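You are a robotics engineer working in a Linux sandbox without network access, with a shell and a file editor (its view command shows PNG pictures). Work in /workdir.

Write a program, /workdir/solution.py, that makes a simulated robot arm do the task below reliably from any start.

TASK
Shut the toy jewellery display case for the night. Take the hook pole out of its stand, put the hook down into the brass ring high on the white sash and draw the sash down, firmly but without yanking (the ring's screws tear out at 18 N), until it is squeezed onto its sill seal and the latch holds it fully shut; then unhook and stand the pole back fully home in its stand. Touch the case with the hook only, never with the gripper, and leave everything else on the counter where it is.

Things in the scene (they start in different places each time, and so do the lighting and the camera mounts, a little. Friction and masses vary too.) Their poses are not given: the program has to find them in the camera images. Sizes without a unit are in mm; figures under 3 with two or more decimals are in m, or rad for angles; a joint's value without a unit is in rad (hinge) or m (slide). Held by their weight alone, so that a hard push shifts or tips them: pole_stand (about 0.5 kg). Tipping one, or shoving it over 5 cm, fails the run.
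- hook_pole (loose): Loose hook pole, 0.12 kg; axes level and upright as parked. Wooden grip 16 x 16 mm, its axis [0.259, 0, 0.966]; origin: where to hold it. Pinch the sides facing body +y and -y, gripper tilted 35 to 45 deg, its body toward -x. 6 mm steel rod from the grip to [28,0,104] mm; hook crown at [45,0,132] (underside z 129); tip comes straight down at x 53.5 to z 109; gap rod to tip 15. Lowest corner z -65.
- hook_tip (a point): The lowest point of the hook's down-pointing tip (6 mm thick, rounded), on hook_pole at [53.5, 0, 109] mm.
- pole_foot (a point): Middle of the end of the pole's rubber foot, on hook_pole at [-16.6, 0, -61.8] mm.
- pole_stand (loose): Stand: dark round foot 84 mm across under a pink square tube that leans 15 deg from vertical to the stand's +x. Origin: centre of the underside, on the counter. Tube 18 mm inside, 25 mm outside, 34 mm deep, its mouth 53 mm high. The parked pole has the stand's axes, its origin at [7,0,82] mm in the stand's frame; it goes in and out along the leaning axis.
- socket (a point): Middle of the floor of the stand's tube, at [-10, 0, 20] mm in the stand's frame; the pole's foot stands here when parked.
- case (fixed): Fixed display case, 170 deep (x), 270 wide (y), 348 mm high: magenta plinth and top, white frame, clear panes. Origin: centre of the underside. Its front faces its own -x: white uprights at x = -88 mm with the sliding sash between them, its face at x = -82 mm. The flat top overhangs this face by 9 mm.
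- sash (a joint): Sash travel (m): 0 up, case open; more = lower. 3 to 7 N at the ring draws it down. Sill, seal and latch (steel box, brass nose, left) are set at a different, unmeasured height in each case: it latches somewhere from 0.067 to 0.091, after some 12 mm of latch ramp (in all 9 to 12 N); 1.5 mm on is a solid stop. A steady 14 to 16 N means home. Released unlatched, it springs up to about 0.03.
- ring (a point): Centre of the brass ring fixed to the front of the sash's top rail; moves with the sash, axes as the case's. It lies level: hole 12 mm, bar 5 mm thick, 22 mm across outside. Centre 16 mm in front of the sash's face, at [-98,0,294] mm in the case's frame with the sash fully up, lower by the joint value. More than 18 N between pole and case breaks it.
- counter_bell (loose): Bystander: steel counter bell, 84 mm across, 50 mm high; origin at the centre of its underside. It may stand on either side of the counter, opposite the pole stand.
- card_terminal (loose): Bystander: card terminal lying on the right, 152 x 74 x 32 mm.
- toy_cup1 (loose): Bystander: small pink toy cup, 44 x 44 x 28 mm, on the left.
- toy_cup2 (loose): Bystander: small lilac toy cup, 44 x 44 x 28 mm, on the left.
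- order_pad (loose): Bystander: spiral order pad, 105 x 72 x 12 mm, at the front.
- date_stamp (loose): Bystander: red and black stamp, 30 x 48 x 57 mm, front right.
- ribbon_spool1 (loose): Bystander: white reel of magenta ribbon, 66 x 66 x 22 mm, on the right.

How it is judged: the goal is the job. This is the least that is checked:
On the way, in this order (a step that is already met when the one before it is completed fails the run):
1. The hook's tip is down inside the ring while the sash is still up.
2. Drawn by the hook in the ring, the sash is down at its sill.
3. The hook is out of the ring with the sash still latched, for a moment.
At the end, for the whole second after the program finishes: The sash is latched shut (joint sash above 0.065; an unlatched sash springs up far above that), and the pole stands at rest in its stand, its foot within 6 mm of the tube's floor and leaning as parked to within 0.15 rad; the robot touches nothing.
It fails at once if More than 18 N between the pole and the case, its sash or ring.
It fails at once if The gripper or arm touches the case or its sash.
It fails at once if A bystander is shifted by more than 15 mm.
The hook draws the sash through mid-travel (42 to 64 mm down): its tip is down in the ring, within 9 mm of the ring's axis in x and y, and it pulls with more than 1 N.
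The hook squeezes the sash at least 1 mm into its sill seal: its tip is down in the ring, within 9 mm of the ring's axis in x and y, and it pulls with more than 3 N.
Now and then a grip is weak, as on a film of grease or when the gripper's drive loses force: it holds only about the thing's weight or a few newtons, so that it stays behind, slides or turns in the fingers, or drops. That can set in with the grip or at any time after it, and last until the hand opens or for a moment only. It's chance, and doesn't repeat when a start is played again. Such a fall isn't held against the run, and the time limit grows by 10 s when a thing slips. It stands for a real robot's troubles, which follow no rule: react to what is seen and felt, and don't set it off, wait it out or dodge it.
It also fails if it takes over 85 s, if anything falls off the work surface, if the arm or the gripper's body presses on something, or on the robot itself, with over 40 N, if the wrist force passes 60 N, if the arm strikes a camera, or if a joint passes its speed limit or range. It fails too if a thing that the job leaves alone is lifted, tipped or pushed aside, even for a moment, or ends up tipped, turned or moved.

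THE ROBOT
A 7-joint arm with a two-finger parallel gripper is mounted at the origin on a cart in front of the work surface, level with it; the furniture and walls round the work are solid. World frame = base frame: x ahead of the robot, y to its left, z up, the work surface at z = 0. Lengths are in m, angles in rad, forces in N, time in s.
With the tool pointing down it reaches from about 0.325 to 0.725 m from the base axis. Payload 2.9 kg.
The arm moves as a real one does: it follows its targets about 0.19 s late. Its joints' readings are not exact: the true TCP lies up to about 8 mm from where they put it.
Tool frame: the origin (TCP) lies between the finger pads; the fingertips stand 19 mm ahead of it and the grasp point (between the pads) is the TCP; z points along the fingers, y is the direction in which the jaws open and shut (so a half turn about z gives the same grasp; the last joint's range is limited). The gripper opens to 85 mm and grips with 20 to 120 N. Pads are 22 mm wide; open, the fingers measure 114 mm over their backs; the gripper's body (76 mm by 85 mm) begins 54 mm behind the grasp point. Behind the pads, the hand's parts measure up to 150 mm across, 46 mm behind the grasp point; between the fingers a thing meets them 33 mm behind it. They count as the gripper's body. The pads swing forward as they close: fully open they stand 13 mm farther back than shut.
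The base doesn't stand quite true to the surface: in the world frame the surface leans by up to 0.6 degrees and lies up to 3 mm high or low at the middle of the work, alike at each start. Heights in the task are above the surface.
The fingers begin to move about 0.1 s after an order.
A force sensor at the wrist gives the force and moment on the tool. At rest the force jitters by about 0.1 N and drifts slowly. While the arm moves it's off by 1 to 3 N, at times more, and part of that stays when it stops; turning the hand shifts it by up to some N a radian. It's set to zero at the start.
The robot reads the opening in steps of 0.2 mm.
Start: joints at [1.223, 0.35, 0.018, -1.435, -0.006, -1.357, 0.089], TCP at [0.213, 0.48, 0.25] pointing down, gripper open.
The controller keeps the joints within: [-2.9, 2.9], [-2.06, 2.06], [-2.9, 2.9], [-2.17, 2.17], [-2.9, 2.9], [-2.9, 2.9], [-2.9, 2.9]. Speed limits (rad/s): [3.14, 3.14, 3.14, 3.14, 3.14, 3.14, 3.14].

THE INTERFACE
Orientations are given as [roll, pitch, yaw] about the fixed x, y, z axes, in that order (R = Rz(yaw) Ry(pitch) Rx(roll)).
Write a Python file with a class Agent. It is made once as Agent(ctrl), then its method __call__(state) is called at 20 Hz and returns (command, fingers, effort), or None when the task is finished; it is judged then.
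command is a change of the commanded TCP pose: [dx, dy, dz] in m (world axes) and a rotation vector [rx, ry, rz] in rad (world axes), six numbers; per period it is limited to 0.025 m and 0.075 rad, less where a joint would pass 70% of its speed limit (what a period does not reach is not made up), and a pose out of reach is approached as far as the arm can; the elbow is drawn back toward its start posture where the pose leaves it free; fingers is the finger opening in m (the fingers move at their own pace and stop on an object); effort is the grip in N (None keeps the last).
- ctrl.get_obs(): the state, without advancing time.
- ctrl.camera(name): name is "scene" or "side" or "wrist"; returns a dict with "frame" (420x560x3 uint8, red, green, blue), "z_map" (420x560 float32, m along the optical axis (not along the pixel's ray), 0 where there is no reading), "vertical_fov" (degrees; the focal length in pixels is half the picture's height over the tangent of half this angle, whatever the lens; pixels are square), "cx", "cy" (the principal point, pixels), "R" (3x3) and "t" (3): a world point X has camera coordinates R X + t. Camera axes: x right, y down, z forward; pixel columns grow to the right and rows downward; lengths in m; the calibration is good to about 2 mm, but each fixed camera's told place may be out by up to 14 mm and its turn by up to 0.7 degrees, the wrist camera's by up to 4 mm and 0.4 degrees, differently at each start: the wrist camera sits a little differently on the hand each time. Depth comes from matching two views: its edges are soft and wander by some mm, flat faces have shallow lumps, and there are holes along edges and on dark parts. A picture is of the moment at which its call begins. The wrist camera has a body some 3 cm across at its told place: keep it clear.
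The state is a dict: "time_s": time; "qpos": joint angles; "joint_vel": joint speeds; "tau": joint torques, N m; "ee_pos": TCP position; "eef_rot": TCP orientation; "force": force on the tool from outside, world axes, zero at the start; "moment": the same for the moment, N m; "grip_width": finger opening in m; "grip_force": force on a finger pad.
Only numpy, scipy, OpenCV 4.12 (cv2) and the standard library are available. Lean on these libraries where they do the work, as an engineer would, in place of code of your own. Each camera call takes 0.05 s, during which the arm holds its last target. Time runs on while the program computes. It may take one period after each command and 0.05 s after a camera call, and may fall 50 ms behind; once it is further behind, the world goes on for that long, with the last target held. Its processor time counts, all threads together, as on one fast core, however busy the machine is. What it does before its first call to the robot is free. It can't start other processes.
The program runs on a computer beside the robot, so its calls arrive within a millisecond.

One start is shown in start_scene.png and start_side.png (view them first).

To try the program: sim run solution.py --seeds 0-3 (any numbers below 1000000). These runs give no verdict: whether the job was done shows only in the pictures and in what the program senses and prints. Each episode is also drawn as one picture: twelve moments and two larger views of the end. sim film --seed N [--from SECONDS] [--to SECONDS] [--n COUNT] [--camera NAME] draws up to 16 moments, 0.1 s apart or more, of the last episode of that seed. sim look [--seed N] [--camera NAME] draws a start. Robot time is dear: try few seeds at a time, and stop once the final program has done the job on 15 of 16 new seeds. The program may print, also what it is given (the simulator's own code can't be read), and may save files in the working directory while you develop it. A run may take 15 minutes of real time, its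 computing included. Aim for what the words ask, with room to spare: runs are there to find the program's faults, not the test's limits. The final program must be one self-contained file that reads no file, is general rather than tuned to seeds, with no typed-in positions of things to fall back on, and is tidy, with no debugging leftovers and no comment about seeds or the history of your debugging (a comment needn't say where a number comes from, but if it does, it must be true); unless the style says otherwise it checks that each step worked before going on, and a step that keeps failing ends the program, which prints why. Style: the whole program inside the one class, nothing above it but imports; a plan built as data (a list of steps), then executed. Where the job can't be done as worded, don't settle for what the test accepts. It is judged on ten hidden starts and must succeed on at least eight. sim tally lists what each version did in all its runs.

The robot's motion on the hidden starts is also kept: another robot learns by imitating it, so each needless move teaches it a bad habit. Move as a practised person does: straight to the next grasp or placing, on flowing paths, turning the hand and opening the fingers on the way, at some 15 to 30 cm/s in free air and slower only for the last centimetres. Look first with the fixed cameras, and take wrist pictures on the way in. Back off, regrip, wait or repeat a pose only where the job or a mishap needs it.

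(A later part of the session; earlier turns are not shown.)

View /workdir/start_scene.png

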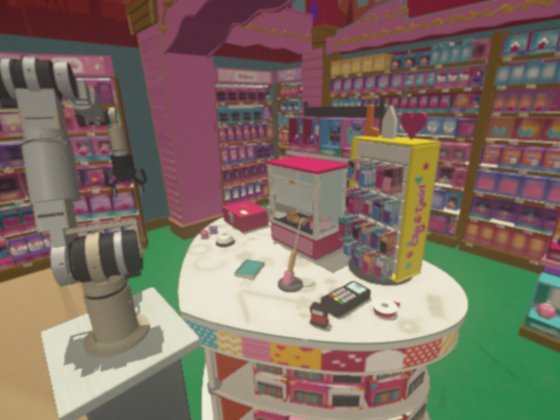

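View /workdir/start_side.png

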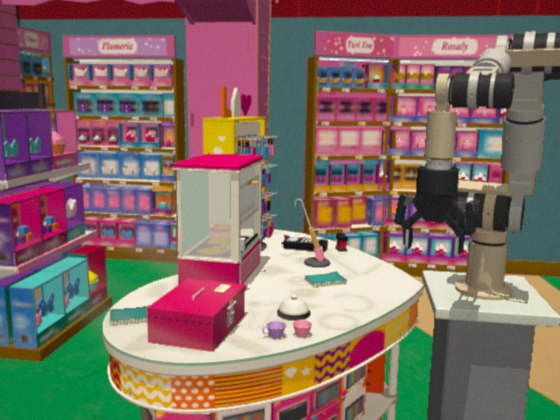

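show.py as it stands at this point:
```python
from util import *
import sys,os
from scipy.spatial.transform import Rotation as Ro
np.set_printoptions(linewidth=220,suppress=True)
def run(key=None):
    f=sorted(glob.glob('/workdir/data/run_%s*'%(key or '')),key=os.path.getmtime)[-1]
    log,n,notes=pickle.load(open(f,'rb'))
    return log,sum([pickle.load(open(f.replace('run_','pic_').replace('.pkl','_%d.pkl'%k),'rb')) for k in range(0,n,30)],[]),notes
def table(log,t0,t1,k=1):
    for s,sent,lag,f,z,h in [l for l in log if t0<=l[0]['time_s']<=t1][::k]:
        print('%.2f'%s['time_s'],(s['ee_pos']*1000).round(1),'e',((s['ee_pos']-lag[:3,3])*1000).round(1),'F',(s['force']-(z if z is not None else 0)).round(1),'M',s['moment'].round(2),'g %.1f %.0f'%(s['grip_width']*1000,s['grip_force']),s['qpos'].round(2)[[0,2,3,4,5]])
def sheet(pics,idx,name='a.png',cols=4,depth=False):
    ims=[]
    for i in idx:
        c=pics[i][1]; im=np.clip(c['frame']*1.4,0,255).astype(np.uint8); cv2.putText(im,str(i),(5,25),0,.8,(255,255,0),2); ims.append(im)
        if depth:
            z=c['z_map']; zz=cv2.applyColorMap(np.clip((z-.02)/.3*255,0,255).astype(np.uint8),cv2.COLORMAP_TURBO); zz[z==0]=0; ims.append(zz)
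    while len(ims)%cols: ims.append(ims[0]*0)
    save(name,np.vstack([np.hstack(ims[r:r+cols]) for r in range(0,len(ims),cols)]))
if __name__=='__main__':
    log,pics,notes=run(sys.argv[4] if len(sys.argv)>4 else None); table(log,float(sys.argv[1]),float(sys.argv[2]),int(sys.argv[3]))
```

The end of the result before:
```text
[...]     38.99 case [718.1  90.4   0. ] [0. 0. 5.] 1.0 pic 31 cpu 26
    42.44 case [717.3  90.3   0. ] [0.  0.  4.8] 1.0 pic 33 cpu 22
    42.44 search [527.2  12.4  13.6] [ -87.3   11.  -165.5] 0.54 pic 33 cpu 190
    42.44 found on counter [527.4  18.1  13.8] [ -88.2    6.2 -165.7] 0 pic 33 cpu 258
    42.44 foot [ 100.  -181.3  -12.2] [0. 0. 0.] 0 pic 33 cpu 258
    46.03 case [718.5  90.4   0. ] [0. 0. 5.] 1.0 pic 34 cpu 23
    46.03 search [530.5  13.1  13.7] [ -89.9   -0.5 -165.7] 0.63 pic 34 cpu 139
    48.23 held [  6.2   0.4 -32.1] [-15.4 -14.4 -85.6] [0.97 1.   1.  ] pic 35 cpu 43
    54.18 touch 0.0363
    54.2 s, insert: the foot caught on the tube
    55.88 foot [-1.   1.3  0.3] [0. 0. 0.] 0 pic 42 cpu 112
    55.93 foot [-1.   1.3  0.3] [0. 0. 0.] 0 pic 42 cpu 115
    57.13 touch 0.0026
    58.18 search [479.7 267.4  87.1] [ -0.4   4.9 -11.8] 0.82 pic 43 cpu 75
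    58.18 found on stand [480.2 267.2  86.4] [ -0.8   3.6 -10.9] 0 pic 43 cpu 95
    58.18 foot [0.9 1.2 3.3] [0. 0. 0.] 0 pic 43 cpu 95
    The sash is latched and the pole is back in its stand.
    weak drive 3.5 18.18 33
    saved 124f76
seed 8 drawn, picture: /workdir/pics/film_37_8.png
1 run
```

```bash
cd /workdir && python3 show.py 22.3 25.2 1 3562 | cut -c1-130; echo; python3 show.py 21.6 23.2 1 124f | cut -c1-130;  echo; python3 show.py 42.0 43.3 1 3562 | cut -c1-130; echo;  python3 show.py 10.4 17.2 4 3562 | cut -c1-130; python3 - <<'EOF'
from show import *
log,pics,notes=run('3562'); sheet(pics,[9,10,11,13,14,16,17,20],'a.png')
log,pics,notes=run('124f'); sheet(pics,[23,24,27,29,30,31,34,35],'b.png')
EOF
```

View /workdir/a.png

View /workdir/b.png

```text
22.52 [580.5 109.7  64.2] e [-1.2  4.2 -0.9] F [ 0.  -0.2  2.1] M [-0.33  0.08  0.  ] g 40.0 0 [-0.1   0.14 -1.6   0.59 -0.88]
22.57 [580.5 109.8  63.7] e [-1.1  4.3 -0.5] F [ 0.  -0.3  2.4] M [-0.33  0.07 -0.  ] g 40.0 0 [-0.1   0.14 -1.6   0.59 -0.88]
22.62 [580.6 109.8  62.3] e [-0.9  4.4 -0.7] F [-0.2 -0.6  2.8] M [-0.32  0.07 -0.  ] g 40.0 0 [-0.1   0.14 -1.6   0.59 -0.87]
22.68 [580.3 109.9  59.6] e [-1.1  4.4 -1.5] F [ 0.1 -0.4  2. ] M [-0.32  0.07  0.  ] g 40.0 0 [-0.1   0.14 -1.61  0.59 -0.86]
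22.73 [579.8 109.9  56.1] e [-1.4  4.3 -2.3] F [-0.8 -0.6  1.7] M [-0.32  0.09 -0.  ] g 40.0 0 [-0.1   0.14 -1.62  0.6  -0.84]
22.77 [579.3 109.8  52.4] e [-1.5  4.1 -2.6] F [-0.3 -0.3  2.5] M [-0.33  0.09  0.01] g 40.0 0 [-0.1   0.15 -1.63  0.6  -0.82]
22.82 [579.  109.6  48.7] e [-1.6  3.8 -2.5] F [-0.6 -0.5  2.6] M [-0.33  0.11  0.01] g 40.0 0 [-0.1   0.15 -1.64  0.6  -0.81]
22.88 [578.7 109.4  45.3] e [-1.5  3.5 -2.1] F [-0.3 -0.5  2.1] M [-0.34  0.1   0.01] g 40.0 0 [-0.1   0.15 -1.65  0.61 -0.79]
22.93 [578.6 109.2  42.3] e [-1.4  3.2 -1.6] F [-0.9  0.1  1.2] M [-0.33  0.11 -0.  ] g 40.0 0 [-0.1   0.15 -1.65  0.61 -0.78]
22.98 [578.5 109.2  39.6] e [-1.3  3.  -1.3] F [-0.3  0.3  1.2] M [-0.33  0.12  0.  ] g 40.0 0 [-0.1   0.15 -1.66  0.61 -0.77]
23.02 [578.6 109.4  37.3] e [-1.2  2.9 -1.2] F [-0.4 -0.3  2.1] M [-0.32  0.11 -0.  ] g 40.0 0 [-0.1   0.15 -1.66  0.61 -0.76]
23.07 [578.6 109.6  35.2] e [-1.1  2.9 -1.2] F [-0.4 -0.6  2.5] M [-0.32  0.1  -0.  ] g 40.0 0 [-0.1   0.15 -1.67  0.61 -0.75]
23.12 [578.7 109.9  33.3] e [-1.1  2.9 -1.3] F [-0.3 -1.   2. ] M [-0.32  0.12 -0.  ] g 40.0 0 [-0.1   0.16 -1.67  0.61 -0.74]
23.18 [578.9 110.3  31.6] e [-1.1  3.  -1.5] F [-0.8 -0.8  2.3] M [-0.32  0.11  0.01] g 40.0 0 [-0.1   0.16 -1.67  0.61 -0.74]
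23.23 [579.  110.7  30.1] e [-1.   3.1 -1.6] F [-0.6 -0.2  1.7] M [-0.32  0.11 -0.01] g 40.0 0 [-0.1   0.16 -1.67  0.61 -0.73]
23.27 [579.2 111.1  28.7] e [-1.   3.2 -1.6] F [-0.2 -0.3  2.2] M [-0.32  0.11 -0.  ] g 34.2 0 [-0.1   0.16 -1.67  0.61 -0.73]
23.32 [579.3 111.6  27.7] e [-1.   3.3 -1.5] F [-0.1 -0.2  1.9] M [-0.32  0.1   0.01] g 27.1 0 [-0.1   0.16 -1.67  0.61 -0.73]
23.38 [579.4 112.   26.8] e [-0.9  3.5 -1.4] F [-0.1 -0.2  2.1] M [-0.32  0.11 -0.  ] g 26.1 0 [-0.1   0.16 -1.67  0.61 -0.73]
23.43 [579.5 112.2  26.2] e [-0.9  3.6 -1.3] F [-0.3  0.   2. ] M [-0.31  0.12  0.  ] g 26.1 0 [-0.1   0.16 -1.67  0.61 -0.72]
23.48 [579.6 112.1  25.7] e [-0.9  3.2 -1.3] F [-0.3  0.1  2.2] M [-0.29  0.11  0.01] g 26.1 0 [-0.1   0.16 -1.67  0.61 -0.72]
23.52 [579.6 112.   25.6] e [-0.9  3.2 -1.1] F [-0.1  0.3  3.6] M [-0.11  0.1   0.05] g 26.1 1 [-0.1   0.16 -1.67  0.61 -0.72]
23.57 [579.6 112.1  25.5] e [-1.   3.1 -1. ] F [-0.4 -0.   4.3] M [-0.1   0.07  0.05] g 26.1 1 [-0.1   0.17 -1.67  0.61 -0.72]
23.62 [579.6 112.   25.5] e [-1.   3.1 -1. ] F [-0.4 -0.1  4.5] M [-0.06  0.06  0.05] g 26.1 1 [-0.1   0.17 -1.67  0.6  -0.72]
23.68 [579.5 112.   25.5] e [-1.   3.1 -1. ] F [-0.3  0.3  5.2] M [-0.    0.03  0.06] g 26.1 2 [-0.11  0.17 -1.67  0.6  -0.72]
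23.73 [579.5 112.   25.4] e [-1.   3.1 -1.1] F [-0.4  0.1  5.8] M [ 0.04 -0.01  0.05] g 26.1 2 [-0.11  0.17 -1.67  0.6  -0.72]
23.77 [579.6 112.   25.4] e [-1.   3.1 -1.1] F [-0.8  0.1  6.4] M [0.09 0.03 0.07] g 26.1 2 [-0.11  0.17 -1.67  0.6  -0.72]
23.82 [579.6 112.1  25.4] e [-1.   3.1 -1.1] F [-1.5 -0.2  7.1] M [0.13 0.08 0.1 ] g 26.1 3 [-0.11  0.17 -1.67  0.6  -0.72]
23.88 [579.6 112.1  25.3] e [-1.   3.1 -1.2] F [-1.9 -0.4  8. ] M [0.14 0.14 0.13] g 26.1 3 [-0.11  0.17 -1.67  0.6  -0.72]
23.93 [579.6 112.1  25.3] e [-1.   3.1 -1.2] F [-1.8 -0.4  8.9] M [0.19 0.05 0.1 ] g 26.1 3 [-0.11  0.17 -1.67  0.6  -0.72]
23.98 [579.6 112.1  25.3] e [-1.   3.1 -1.2] F [-1.9 -0.6  9.2] M [0.21 0.06 0.12] g 26.1 4 [-0.11  0.17 -1.67  0.6  -0.72]
24.02 [579.6 112.1  25.3] e [-0.9  3.1 -1.2] F [-1.9 -0.6  9.2] M [0.21 0.09 0.14] g 26.1 4 [-0.11  0.17 -1.67  0.6  -0.72]
24.07 [581.1 111.4  25.4] e [ 0.6  2.4 -1.1] F [-0.4 -1.   8.4] M [ 0.14 -0.14  0.02] g 22.4 3 [-0.11  0.17 -1.67  0.6  -0.72]
24.12 [582.2 110.7  25.6] e [ 1.6  1.8 -0.9] F [3.6 2.5 5.8] M [ 0.2  -0.73 -0.28] g 19.3 2 [-0.11  0.17 -1.67  0.6  -0.71]
24.18 [582.6 109.9  25.6] e [ 2.   1.  -0.9] F [2.3 1.1 8. ] M [ 0.41 -0.78 -0.21] g 16.4 5 [-0.11  0.17 -1.67  0.6  -0.71]
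24.23 [582.8 109.7  25.8] e [ 2.2  0.7 -0.7] F [2.5 1.3 9.9] M [ 0.61 -0.68 -0.2 ] g 14.5 59 [-0.11  0.17 -1.67  0.6  -0.71]
24.27 [582.8 109.6  25.9] e [ 2.2  0.6 -0.6] F [-0.5 -0.5 17.4] M [ 0.87 -0.39  0.02] g 13.2 100 [-0.11  0.17 -1.67  0.6  -0.71]
24.32 [582.8 109.6  25.9] e [ 2.2  0.6 -0.7] F [ 0.5  0.5 15.5] M [ 0.92 -0.53 -0.02] g 13.2 99 [-0.11  0.18 -1.67  0.6  -0.71]
24.38 [582.8 109.6  25.9] e [ 2.2  0.6 -0.7] F [ 0.4  0.2 15.5] M [ 0.9  -0.54 -0.06] g 13.2 99 [-0.11  0.18 -1.67  0.6  -0.71]
24.43 [581.4 110.4  25.3] e [ 0.8  1.5 -1.4] F [-0.3  0.9 13.9] M [ 0.8  -0.48 -0.  ] g 19.3 7 [-0.11  0.18 -1.67  0.6  -0.72]
24.48 [578.6 112.   24.8] e [-1.9  3.  -1.9] F [-10.6  -3.1  23.9] M [0.95 0.92 0.69] g 26.5 11 [-0.11  0.18 -1.67  0.59 -0.72]
24.52 [575.9 113.6  24.5] e [-4.7  4.7 -2.2] F [-17.9  -1.9  26.6] M [1.28 2.11 1.31] g 33.9 12 [-0.11  0.18 -1.68  0.59 -0.73]
24.57 [573.6 114.8  24. ] e [-7.   5.9 -2.6] F [-22.5  -2.3  30.7] M [1.52 2.43 1.54] g 39.5 15 [-0.11  0.18 -1.68  0.59 -0.73]
24.62 [573.4 114.8  24.1] e [-7.1  5.9 -2.6] F [-21.2  -1.3  27.9] M [1.5  2.44 1.54] g 39.7 13 [-0.11  0.18 -1.68  0.59 -0.73]
24.68 [573.4 114.9  24.1] e [-7.1  6.  -2.6] F [-20.9  -2.   26.8] M [1.28 2.48 1.49] g 40.0 12 [-0.11  0.18 -1.68  0.59 -0.73]
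24.73 [573.4 114.8  24.1] e [-7.1  6.  -2.7] F [-21.1  -2.2  26.5] M [1.23 2.54 1.51] g 40.0 12 [-0.11  0.18 -1.68  0.59 -0.73]
24.77 [573.4 114.8  24.1] e [-7.1  5.9 -2.7] F [-21.3  -1.9  26.5] M [1.24 2.58 1.54] g 40.0 12 [-0.11  0.18 -1.68  0.59 -0.73]
24.82 [573.4 114.8  24.1] e [-7.1  5.9 -2.7] F [-21.7  -2.1  26. ] M [1.21 2.65 1.54] g 40.0 12 [-0.12  0.18 -1.68  0.59 -0.73]
24.88 [573.4 114.8  24.1] e [-7.1  5.9 -2.7] F [-22.   -1.9  26. ] M [1.22 2.69 1.57] g 40.0 12 [-0.12  0.18 -1.68  0.59 -0.73]
24.93 [573.4 114.7  24.1] e [-7.1  5.9 -2.9] F [-22.1  -1.6  25.4] M [1.26 2.72 1.6 ] g 40.0 12 [-0.12  0.19 -1.68  0.59 -0.73]
24.98 [573.4 114.7  24.3] e [-7.1  6.  -3.3] F [-20.6  -0.   20.1] M [1.09 2.73 1.55] g 40.0 9 [-0.12  0.19 -1.68  0.59 -0.73]
25.02 [575.9 114.   24.8] e [-4.5  5.5 -3.8] F [-1.9  2.5  3.2] M [0.01 0.26 0.15] g 40.0 1 [-0.12  0.19 -1.68  0.59 -0.72]
25.07 [578.5 109.3  25.2] e [-1.7  1.3 -5.3] F [-0.2 -4.7  0.3] M [-0.7   0.16 -0.06] g 40.0 0 [-0.12  0.19 -1.68  0.58 -0.71]
25.12 [578.5 105.1  27.5] e [-1.4 -2.1 -5.8] F [-0.3  0.7  1.7] M [-0.34  0.12 -0.01] g 40.0 0 [-0.12  0.18 -1.68  0.58 -0.72]
25.18 [579.  101.4  32.1] e [-0.6 -4.9 -5. ] F [-0.7  0.6  2.4] M [-0.29  0.14  0.02] g 46.0 0 [-0.13  0.18 -1.68  0.57 -0.73]

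21.63 [563.  246.8  58.1] e [-0.2  5.4  1.6] F [-0.2  0.2  1.6] M [-0.01  0.14 -0.  ] g 40.0 0 [ 0.73 -0.28 -1.6   0.11 -0.65]
21.68 [562.4 246.1  53.8] e [-1.2  4.9  0.6] F [-0.4  0.7  1.6] M [-0.02  0.18 -0.01] g 40.0 0 [ 0.72 -0.28 -1.6   0.11 -0.64]
21.73 [562.1 245.   49.7] e [-2.   4.2 -0.1] F [-0.5 -0.2  1.1] M [-0.03  0.19 -0.02] g 40.0 0 [ 0.72 -0.27 -1.61  0.11 -0.63]
21.78 [562.  244.   46.2] e [-2.4  3.4 -0.3] F [-0.2 -0.5  1.3] M [-0.02  0.18 -0.02] g 40.0 0 [ 0.71 -0.27 -1.61  0.11 -0.62]
21.83 [562.4 243.   43.4] e [-2.5  2.7 -0.1] F [-0.3  0.3  0.9] M [-0.02  0.19 -0.02] g 40.0 0 [ 0.71 -0.26 -1.62  0.1  -0.62]
21.88 [562.9 242.1  41.1] e [-2.2  1.9  0.1] F [-0.3 -0.5  1.8] M [-0.05  0.17 -0.02] g 40.0 0 [ 0.71 -0.26 -1.62  0.1  -0.61]
21.93 [563.3 241.9  39.1] e [-2.1  1.8  0.2] F [-0.4 -0.4  1.6] M [-0.03  0.18 -0.01] g 40.0 0 [ 0.7  -0.25 -1.62  0.1  -0.61]
21.98 [563.6 241.8  37.3] e [-2.   1.8  0.1] F [-0.2 -0.4  1.2] M [-0.01  0.18 -0.  ] g 40.0 0 [ 0.7  -0.25 -1.62  0.1  -0.6 ]
22.03 [564.  241.7  35.6] e [-1.9  1.6 -0.1] F [ 0.1 -0.2  1.4] M [-0.03  0.18 -0.01] g 40.0 0 [ 0.7  -0.25 -1.62  0.09 -0.6 ]
22.08 [564.3 241.5  34. ] e [-1.8  1.4 -0.3] F [-0.1 -0.2  1.1] M [-0.03  0.17 -0.01] g 40.0 0 [ 0.7  -0.25 -1.62  0.09 -0.59]
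22.13 [564.5 241.3  32.5] e [-1.7  1.2 -0.4] F [-0.5 -0.2  1.2] M [-0.02  0.19 -0.  ] g 40.0 0 [ 0.69 -0.24 -1.62  0.09 -0.59]
22.18 [564.7 241.1  31.3] e [-1.7  1.  -0.4] F [-0.3 -0.6  1.3] M [-0.03  0.17 -0.01] g 34.2 0 [ 0.69 -0.24 -1.63  0.09 -0.59]
22.23 [564.9 241.   30.3] e [-1.6  0.8 -0.4] F [-0.6 -0.2  1.5] M [-0.03  0.17 -0.01] g 27.1 0 [ 0.69 -0.24 -1.63  0.08 -0.59]
22.28 [565.1 240.8  29.6] e [-1.5  0.7 -0.3] F [-0.3 -0.2  1.5] M [-0.03  0.17 -0.  ] g 26.1 0 [ 0.69 -0.24 -1.63  0.08 -0.58]
22.33 [565.3 240.7  29.2] e [-1.4  0.6 -0.3] F [-0.2 -0.1  1.4] M [-0.03  0.17 -0.01] g 26.1 0 [ 0.69 -0.23 -1.63  0.08 -0.58]
22.38 [565.4 240.6  28.9] e [-1.3  0.5 -0.2] F [-0.2 -0.2  1.4] M [-0.02  0.17 -0.02] g 26.1 0 [ 0.69 -0.23 -1.63  0.07 -0.58]
22.43 [565.5 240.5  28.7] e [-1.2  0.4 -0.4] F [0.  0.2 1.3] M [-0.02  0.17 -0.01] g 22.4 0 [ 0.68 -0.23 -1.63  0.07 -0.58]
22.48 [565.6 240.4  28.4] e [-1.2  0.2 -0.6] F [-0.   0.1  1.2] M [-0.02  0.18 -0.01] g 19.3 0 [ 0.68 -0.23 -1.63  0.07 -0.58]
22.53 [565.6 240.3  28.1] e [-1.1  0.1 -0.8] F [-0.6  0.1  2.8] M [-0.07  0.14 -0.03] g 16.1 2 [ 0.68 -0.23 -1.63  0.07 -0.58]
22.58 [566.  240.2  28.2] e [-0.8  0.1 -0.8] F [-4.4  0.6 13.3] M [0.15 0.29 0.03] g 15.3 24 [ 0.68 -0.22 -1.63  0.06 -0.58]
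22.63 [566.4 240.5  28.4] e [-0.3  0.3 -0.6] F [-0.7 -1.   4.8] M [-0.18  0.23 -0.07] g 14.1 61 [ 0.68 -0.22 -1.63  0.06 -0.58]
22.68 [566.7 240.8  28.5] e [-0.   0.7 -0.5] F [-0.5  0.2 11.7] M [-0.07 -0.09 -0.06] g 12.8 100 [ 0.68 -0.22 -1.63  0.06 -0.58]
22.73 [566.8 240.8  28.5] e [ 0.   0.7 -0.6] F [-3.5 -0.9 13.1] M [-0.08  0.21 -0.04] g 12.8 101 [ 0.68 -0.22 -1.63  0.06 -0.58]
22.78 [567.  240.9  28.5] e [ 0.2  0.8 -0.6] F [-3.7 -1.2 15. ] M [-0.1   0.19 -0.05] g 12.8 101 [ 0.68 -0.22 -1.63  0.05 -0.58]
22.83 [566.4 240.8  27.4] e [-0.3  0.7 -1.8] F [1.  0.9 1.6] M [0.08 0.05 0.01] g 18.8 0 [ 0.68 -0.22 -1.63  0.05 -0.58]
22.88 [564.9 240.2  25.9] e [-1.8  0.  -3.3] F [-1.4 -0.4  0.9] M [-0.03  0.27 -0.01] g 26.1 0 [ 0.67 -0.21 -1.63  0.05 -0.58]
22.93 [565.1 239.9  25.8] e [-1.7 -0.3 -3.3] F [ 0.3 -0.   2.2] M [-0.01  0.15 -0.01] g 33.5 0 [ 0.67 -0.21 -1.63  0.05 -0.58]
22.98 [564.9 239.5  25.4] e [-1.8 -0.6 -3.8] F [-0.2 -0.2  1.2] M [-0.03  0.19 -0.01] g 39.5 0 [ 0.67 -0.21 -1.63  0.05 -0.58]
23.03 [565.2 239.3  25.8] e [-1.5 -0.8 -3.5] F [-0.3 -0.1  1. ] M [-0.02  0.19 -0.01] g 40.0 0 [ 0.67 -0.21 -1.63  0.04 -0.58]
23.08 [565.8 239.1  27.2] e [-0.8 -1.  -2.6] F [-0.3 -0.1  1.3] M [-0.02  0.19 -0.01] g 40.0 0 [ 0.67 -0.21 -1.63  0.04 -0.58]
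23.13 [566.6 239.1  29.5] e [ 0.1 -1.  -1.5] F [ 0.4 -0.3  1.5] M [-0.02  0.16 -0.01] g 40.0 0 [ 0.67 -0.21 -1.63  0.04 -0.58]
23.18 [566.4 239.4  32.3] e [ 0.2 -0.7 -0.7] F [-0.3 -0.2  1.2] M [-0.02  0.17 -0.02] g 40.0 0 [ 0.67 -0.2  -1.63  0.04 -0.58]

42.01 [521.5  84.8  47.2] e [-0.1 -2.4  1.4] F [-0.3 -0.3  1.9] M [ 0.41 -0.18  0.  ] g 40.0 0 [ 0.49 -0.03 -1.34 -0.41 -1.47]
42.06 [521.5  84.4  44.5] e [-0.1 -2.6  1.6] F [-0.2 -0.2  1.3] M [ 0.38 -0.18  0.  ] g 40.0 0 [ 0.49 -0.03 -1.34 -0.41 -1.47]
42.11 [521.4  84.4  42.2] e [-0.1 -2.3  1.6] F [-0.3  0.2  1.4] M [ 0.39 -0.17 -0.01] g 40.0 0 [ 0.49 -0.03 -1.34 -0.41 -1.47]
42.16 [521.4  84.3  40.2] e [ 0.1 -2.1  1.6] F [-0.6  0.1  1.9] M [ 0.4  -0.19  0.01] g 40.0 0 [ 0.49 -0.03 -1.34 -0.41 -1.46]
42.21 [521.6  84.1  38.5] e [ 0.4 -1.9  1.6] F [-0.2  0.   1.8] M [ 0.38 -0.18  0.  ] g 40.0 0 [ 0.49 -0.03 -1.34 -0.41 -1.46]
42.26 [521.8  83.9  37. ] e [ 0.8 -1.7  1.5] F [0.1 0.1 1.9] M [ 0.39 -0.17  0.01] g 40.0 0 [ 0.49 -0.03 -1.34 -0.41 -1.46]
42.31 [522.   83.7  35.7] e [ 1.2 -1.4  1.5] F [-0.1 -0.1  1.8] M [ 0.39 -0.16 -0.  ] g 40.0 0 [ 0.49 -0.03 -1.34 -0.41 -1.46]
42.36 [522.2  83.5  34.6] e [ 1.5 -1.3  1.5] F [-0.1 -0.   1.3] M [ 0.39 -0.17 -0.01] g 34.2 0 [ 0.49 -0.03 -1.34 -0.4  -1.45]
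42.41 [522.3  83.3  33.7] e [ 1.8 -1.2  1.6] F [-0.3  0.   1.6] M [ 0.4  -0.18  0.01] g 27.1 0 [ 0.49 -0.03 -1.34 -0.4  -1.45]
42.46 [522.1  82.9  33. ] e [ 1.7 -1.3  1.6] F [0.2 0.  1.8] M [ 0.38 -0.17 -0.01] g 26.1 0 [ 0.49 -0.04 -1.34 -0.4  -1.45]
42.51 [521.6  82.5  32.3] e [ 1.2 -1.6  1.3] F [ 0.1 -0.1  1.6] M [ 0.38 -0.18  0.01] g 26.1 0 [ 0.49 -0.04 -1.34 -0.4  -1.45]
42.56 [521.1  82.2  31.8] e [ 0.8 -1.7  1.1] F [-0.1  0.2  1.8] M [ 0.39 -0.17  0.01] g 26.1 0 [ 0.49 -0.04 -1.34 -0.4  -1.45]
42.61 [520.7  82.3  31.4] e [ 0.4 -1.6  0.8] F [-0.3 -0.1  2. ] M [ 0.39 -0.18 -0.  ] g 26.1 0 [ 0.49 -0.04 -1.34 -0.4  -1.45]
42.66 [520.4  82.5  31.1] e [ 0.1 -1.4  0.6] F [-0.2 -0.   1.8] M [ 0.38 -0.17  0.  ] g 26.1 0 [ 0.49 -0.04 -1.34 -0.4  -1.45]
42.71 [520.3  82.7  30.9] e [-0.  -1.1  0.5] F [-0.  -0.1  1.6] M [ 0.39 -0.17  0.01] g 26.1 0 [ 0.49 -0.04 -1.34 -0.4  -1.45]
42.76 [520.1  82.9  30.8] e [-0.2 -0.9  0.3] F [-0.1 -0.1  1.8] M [ 0.39 -0.18 -0.  ] g 22.4 0 [ 0.49 -0.04 -1.34 -0.4  -1.45]
42.81 [519.9  83.1  30.7] e [-0.3 -0.8  0.2] F [ 0.1 -0.   1.8] M [ 0.39 -0.18 -0.  ] g 19.3 0 [ 0.49 -0.04 -1.34 -0.4  -1.45]
42.86 [519.8  83.2  30.8] e [-0.5 -0.7  0.3] F [-0.1  0.2  3.5] M [ 0.21 -0.   -0.08] g 16.4 6 [ 0.49 -0.04 -1.34 -0.4  -1.45]
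42.91 [519.8  83.3  30.9] e [-0.5 -0.6  0.4] F [0.  0.1 2.9] M [ 0.33 -0.11 -0.01] g 13.9 34 [ 0.49 -0.04 -1.34 -0.4  -1.45]
42.96 [519.9  83.4  31. ] e [-0.4 -0.4  0.6] F [1.5 0.4 3.5] M [ 0.26 -0.24  0.11] g 10.3 97 [ 0.49 -0.04 -1.34 -0.4  -1.45]
43.01 [519.8  83.4  31. ] e [-0.5 -0.4  0.5] F [1.5 0.1 5. ] M [ 0.06 -0.19  0.15] g 10.1 97 [ 0.49 -0.04 -1.34 -0.4  -1.45]
43.06 [519.7  83.4  31. ] e [-0.6 -0.5  0.3] F [1.5 0.1 4.7] M [ 0.08 -0.2   0.14] g 9.9 97 [ 0.49 -0.04 -1.34 -0.4  -1.45]
43.11 [519.5  83.4  31. ] e [-0.8 -0.5  0.1] F [1.4 0.1 4.2] M [ 0.13 -0.2   0.13] g 9.9 97 [ 0.5  -0.05 -1.34 -0.4  -1.45]
43.16 [519.4  83.4  31. ] e [-0.9 -0.5 -0.1] F [ 1.4 -0.1  3.9] M [ 0.16 -0.21  0.12] g 9.9 97 [ 0.5  -0.05 -1.34 -0.4  -1.45]
43.21 [518.9  83.6  30.6] e [-1.4 -0.3 -0.7] F [ 0.2 -0.5  1.7] M [ 0.38 -0.16  0.01] g 15.9 0 [ 0.5  -0.05 -1.34 -0.39 -1.45]
43.26 [518.8  83.8  30.3] e [-1.5 -0.1 -0.9] F [-0.1 -0.   1.9] M [ 0.37 -0.16 -0.01] g 23.4 0 [ 0.5  -0.05 -1.34 -0.39 -1.45]

10.43 [591.9 150.   26.6] e [-0.  2. -0.] F [ 0.1 -0.9 -0.5] M [-0.17  0.25 -0.06] g 14.3 60 [ 0.43 -0.12 -1.88  0.11 -0.17]
10.63 [591.6 149.5  26.8] e [-0.4  1.5 -1.6] F [ 0.1 -0.1 -0.5] M [-0.02  0.19  0.05] g 13.2 98 [ 0.44 -0.12 -1.87  0.11 -0.17]
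10.83 [590.2 148.2  36.8] e [-1.8  0.2 -3.2] F [-0.1 -0.5 -1.9] M [-0.14  0.53  0.01] g 13.2 98 [ 0.44 -0.13 -1.87  0.11 -0.2 ]
11.43 [591.6 148.7  70.6] e [ 4.8  1.2 -8.1] F [-0.2 -0.1 -2. ] M [-0.06  0.53  0.07] g 13.2 98 [ 0.46 -0.15 -1.85  0.1  -0.27]
11.62 [579.5 146.6  89.1] e [ 3.  -0.1  3.9] F [-0.9 -1.6 -2.4] M [-0.15  0.48 -0.01] g 13.2 98 [ 0.49 -0.18 -1.88  0.1  -0.29]
11.82 [547.9 144.1 107.4] e [3.2 0.2 3. ] F [-0.8 -0.4 -1.9] M [-0.15  0.52  0.01] g 13.2 98 [ 0.55 -0.22 -1.95  0.08 -0.31]
12.03 [513.5 141.4 127.2] e [3.3 0.5 2.6] F [ 0.  -1.1 -1.2] M [-0.15  0.52  0.01] g 13.2 98 [ 0.64 -0.29 -2.02  0.05 -0.33]
12.22 [478.5 138.8 147.4] e [2.2 0.8 2.3] F [-0.3 -1.3 -2.3] M [-0.15  0.55 -0.  ] g 13.2 98 [ 0.77 -0.38 -2.08 -0.02 -0.36]
12.43 [453.2 140.1 172.7] e [1.  4.2 1.6] F [-0.5 -0.3 -0.7] M [-0.12  0.46  0.02] g 13.2 98 [ 0.88 -0.44 -2.11 -0.1  -0.43]
12.62 [443.9 137.7 204.9] e [-2.6  2.3 -3.1] F [-0.1  0.8 -2.6] M [-0.14  0.53  0.01] g 13.2 98 [ 0.92 -0.46 -2.08 -0.16 -0.54]
12.82 [444.3 135.9 245. ] e [-2.4  0.4 -2.6] F [-0.2 -0.6 -2.3] M [-0.13  0.52  0.02] g 13.2 98 [ 0.94 -0.46 -2.01 -0.19 -0.66]
13.03 [454.6 130.6 279.2] e [-0.2 -6.2 -0.4] F [-0.6 -0.7 -0.8] M [-0.17  0.48 -0.02] g 13.2 98 [ 0.92 -0.47 -1.91 -0.16 -0.78]
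13.22 [482.7 138.6 291.1] e [-1.6 -3.   1.5] F [-1.3 -2.7 -1.3] M [-0.17  0.49 -0.  ] g 13.2 98 [ 0.84 -0.44 -1.75 -0.05 -0.89]
13.43 [520.2 147.7 293.1] e [-2.8 -0.4  3.1] F [-0.8 -0.4 -1.2] M [-0.09  0.36  0.01] g 13.2 98 [ 0.72 -0.38 -1.57  0.02 -1.02]
13.62 [551.2 152.9 291.9] e [-2.5 -1.4  1.9] F [ 0.7  0.4 -1.7] M [-0.04  0.23  0.  ] g 13.2 98 [ 0.62 -0.31 -1.39  0.03 -1.17]
13.82 [560.4 157.9 290.6] e [-2.2 -1.4  0.6] F [ 0.4 -0.5 -1.8] M [-0.    0.16  0.01] g 13.2 98 [ 0.56 -0.24 -1.25 -0.01 -1.34]
14.03 [555.6 162.1 290.3] e [-1.2 -1.2  0.3] F [-0.5 -0.1 -1.4] M [0.08 0.08 0.01] g 13.2 98 [ 0.55 -0.18 -1.16 -0.07 -1.49]
14.22 [548.2 165.1 290.1] e [ 0.6 -2.   0.1] F [-0.6 -0.7 -1.6] M [0.15 0.01 0.01] g 13.2 98 [ 0.55 -0.13 -1.09 -0.14 -1.62]
14.43 [539.6 168.6 289.7] e [ 0.7 -2.1  0.1] F [ 0.3 -0.6 -1.3] M [ 0.27 -0.05  0.  ] g 13.2 98 [ 0.56 -0.09 -1.03 -0.22 -1.73]
14.62 [534.7 173.8 280.6] e [1.4 0.1 0.2] F [-0.2 -0.2 -1.8] M [ 0.35 -0.06 -0.02] g 13.2 98 [ 0.58 -0.07 -1.01 -0.28 -1.79]
14.82 [531.  179.9 247.9] e [-0.9  5.3 -1.5] F [-0.7  1.1 -1.9] M [ 0.53 -0.11 -0.03] g 13.2 98 [ 0.6  -0.06 -1.06 -0.3  -1.75]
15.03 [531.8 177.4 216. ] e [0.1 2.8 0.2] F [ 0.5  0.6 -2. ] M [ 0.4  -0.13 -0.01] g 13.2 98 [ 0.6  -0.06 -1.12 -0.3  -1.68]
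15.22 [532.3 174.3 193.7] e [ 0.6 -0.3 -1.3] F [-0.3 -0.9 -1.8] M [ 0.33 -0.14  0.03] g 13.2 98 [ 0.6  -0.06 -1.16 -0.3  -1.64]
15.43 [531.5 174.8 177.9] e [-0.3  0.2 -2.7] F [-0.1  0.1 -0.1] M [ 0.4  -0.13 -0.  ] g 13.2 98 [ 0.6  -0.06 -1.18 -0.29 -1.6 ]
15.62 [531.4 174.7 171.1] e [-0.4  0.1 -2.3] F [-0.1 -0.2  0.9] M [ 0.4  -0.12  0.  ] g 13.2 98 [ 0.6  -0.06 -1.19 -0.29 -1.59]
15.82 [531.3 174.5 166.9] e [-0.4 -0.1 -2.5] F [-0.1 -0.1  1.1] M [ 0.39 -0.12  0.  ] g 13.2 98 [ 0.6  -0.06 -1.2  -0.29 -1.58]
16.02 [531.3 174.4 163.3] e [-0.5 -0.2 -2.1] F [-0.2 -0.3  0.7] M [ 0.4  -0.12  0.01] g 13.2 98 [ 0.6  -0.06 -1.21 -0.29 -1.57]
16.23 [531.4 174.2 161.2] e [-0.4 -0.4 -1.1] F [-0.7 -1.9  6.5] M [-0.12  0.04  0.02] g 13.2 99 [ 0.6  -0.06 -1.21 -0.29 -1.57]
16.43 [530.9 176.2 160.1] e [-0.8  1.5 -3.7] F [-0.7 -0.2  2. ] M [ 0.33 -0.08 -0.  ] g 39.5 0 [ 0.6  -0.06 -1.21 -0.29 -1.57]
16.62 [530.  174.9 162.7] e [-2.  -0.7 -5.6] F [-0.3 -0.5  1.3] M [ 0.3  -0.09 -0.  ] g 40.0 0 [ 0.59 -0.05 -1.2  -0.3  -1.58]
16.82 [533.1 179.2 182.6] e [ 0.  -0.5 -2.5] F [ 0.2 -0.1  1.9] M [ 0.3  -0.08 -0.  ] g 60.4 0 [ 0.59 -0.05 -1.16 -0.3  -1.62]
17.02 [535.5 185.3 210.7] e [ 0.6 -1.  -1.8] F [ 0.  -0.8  2. ] M [ 0.3  -0.09  0.  ] g 65.0 0 [ 0.59 -0.04 -1.1  -0.31 -1.69]
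```

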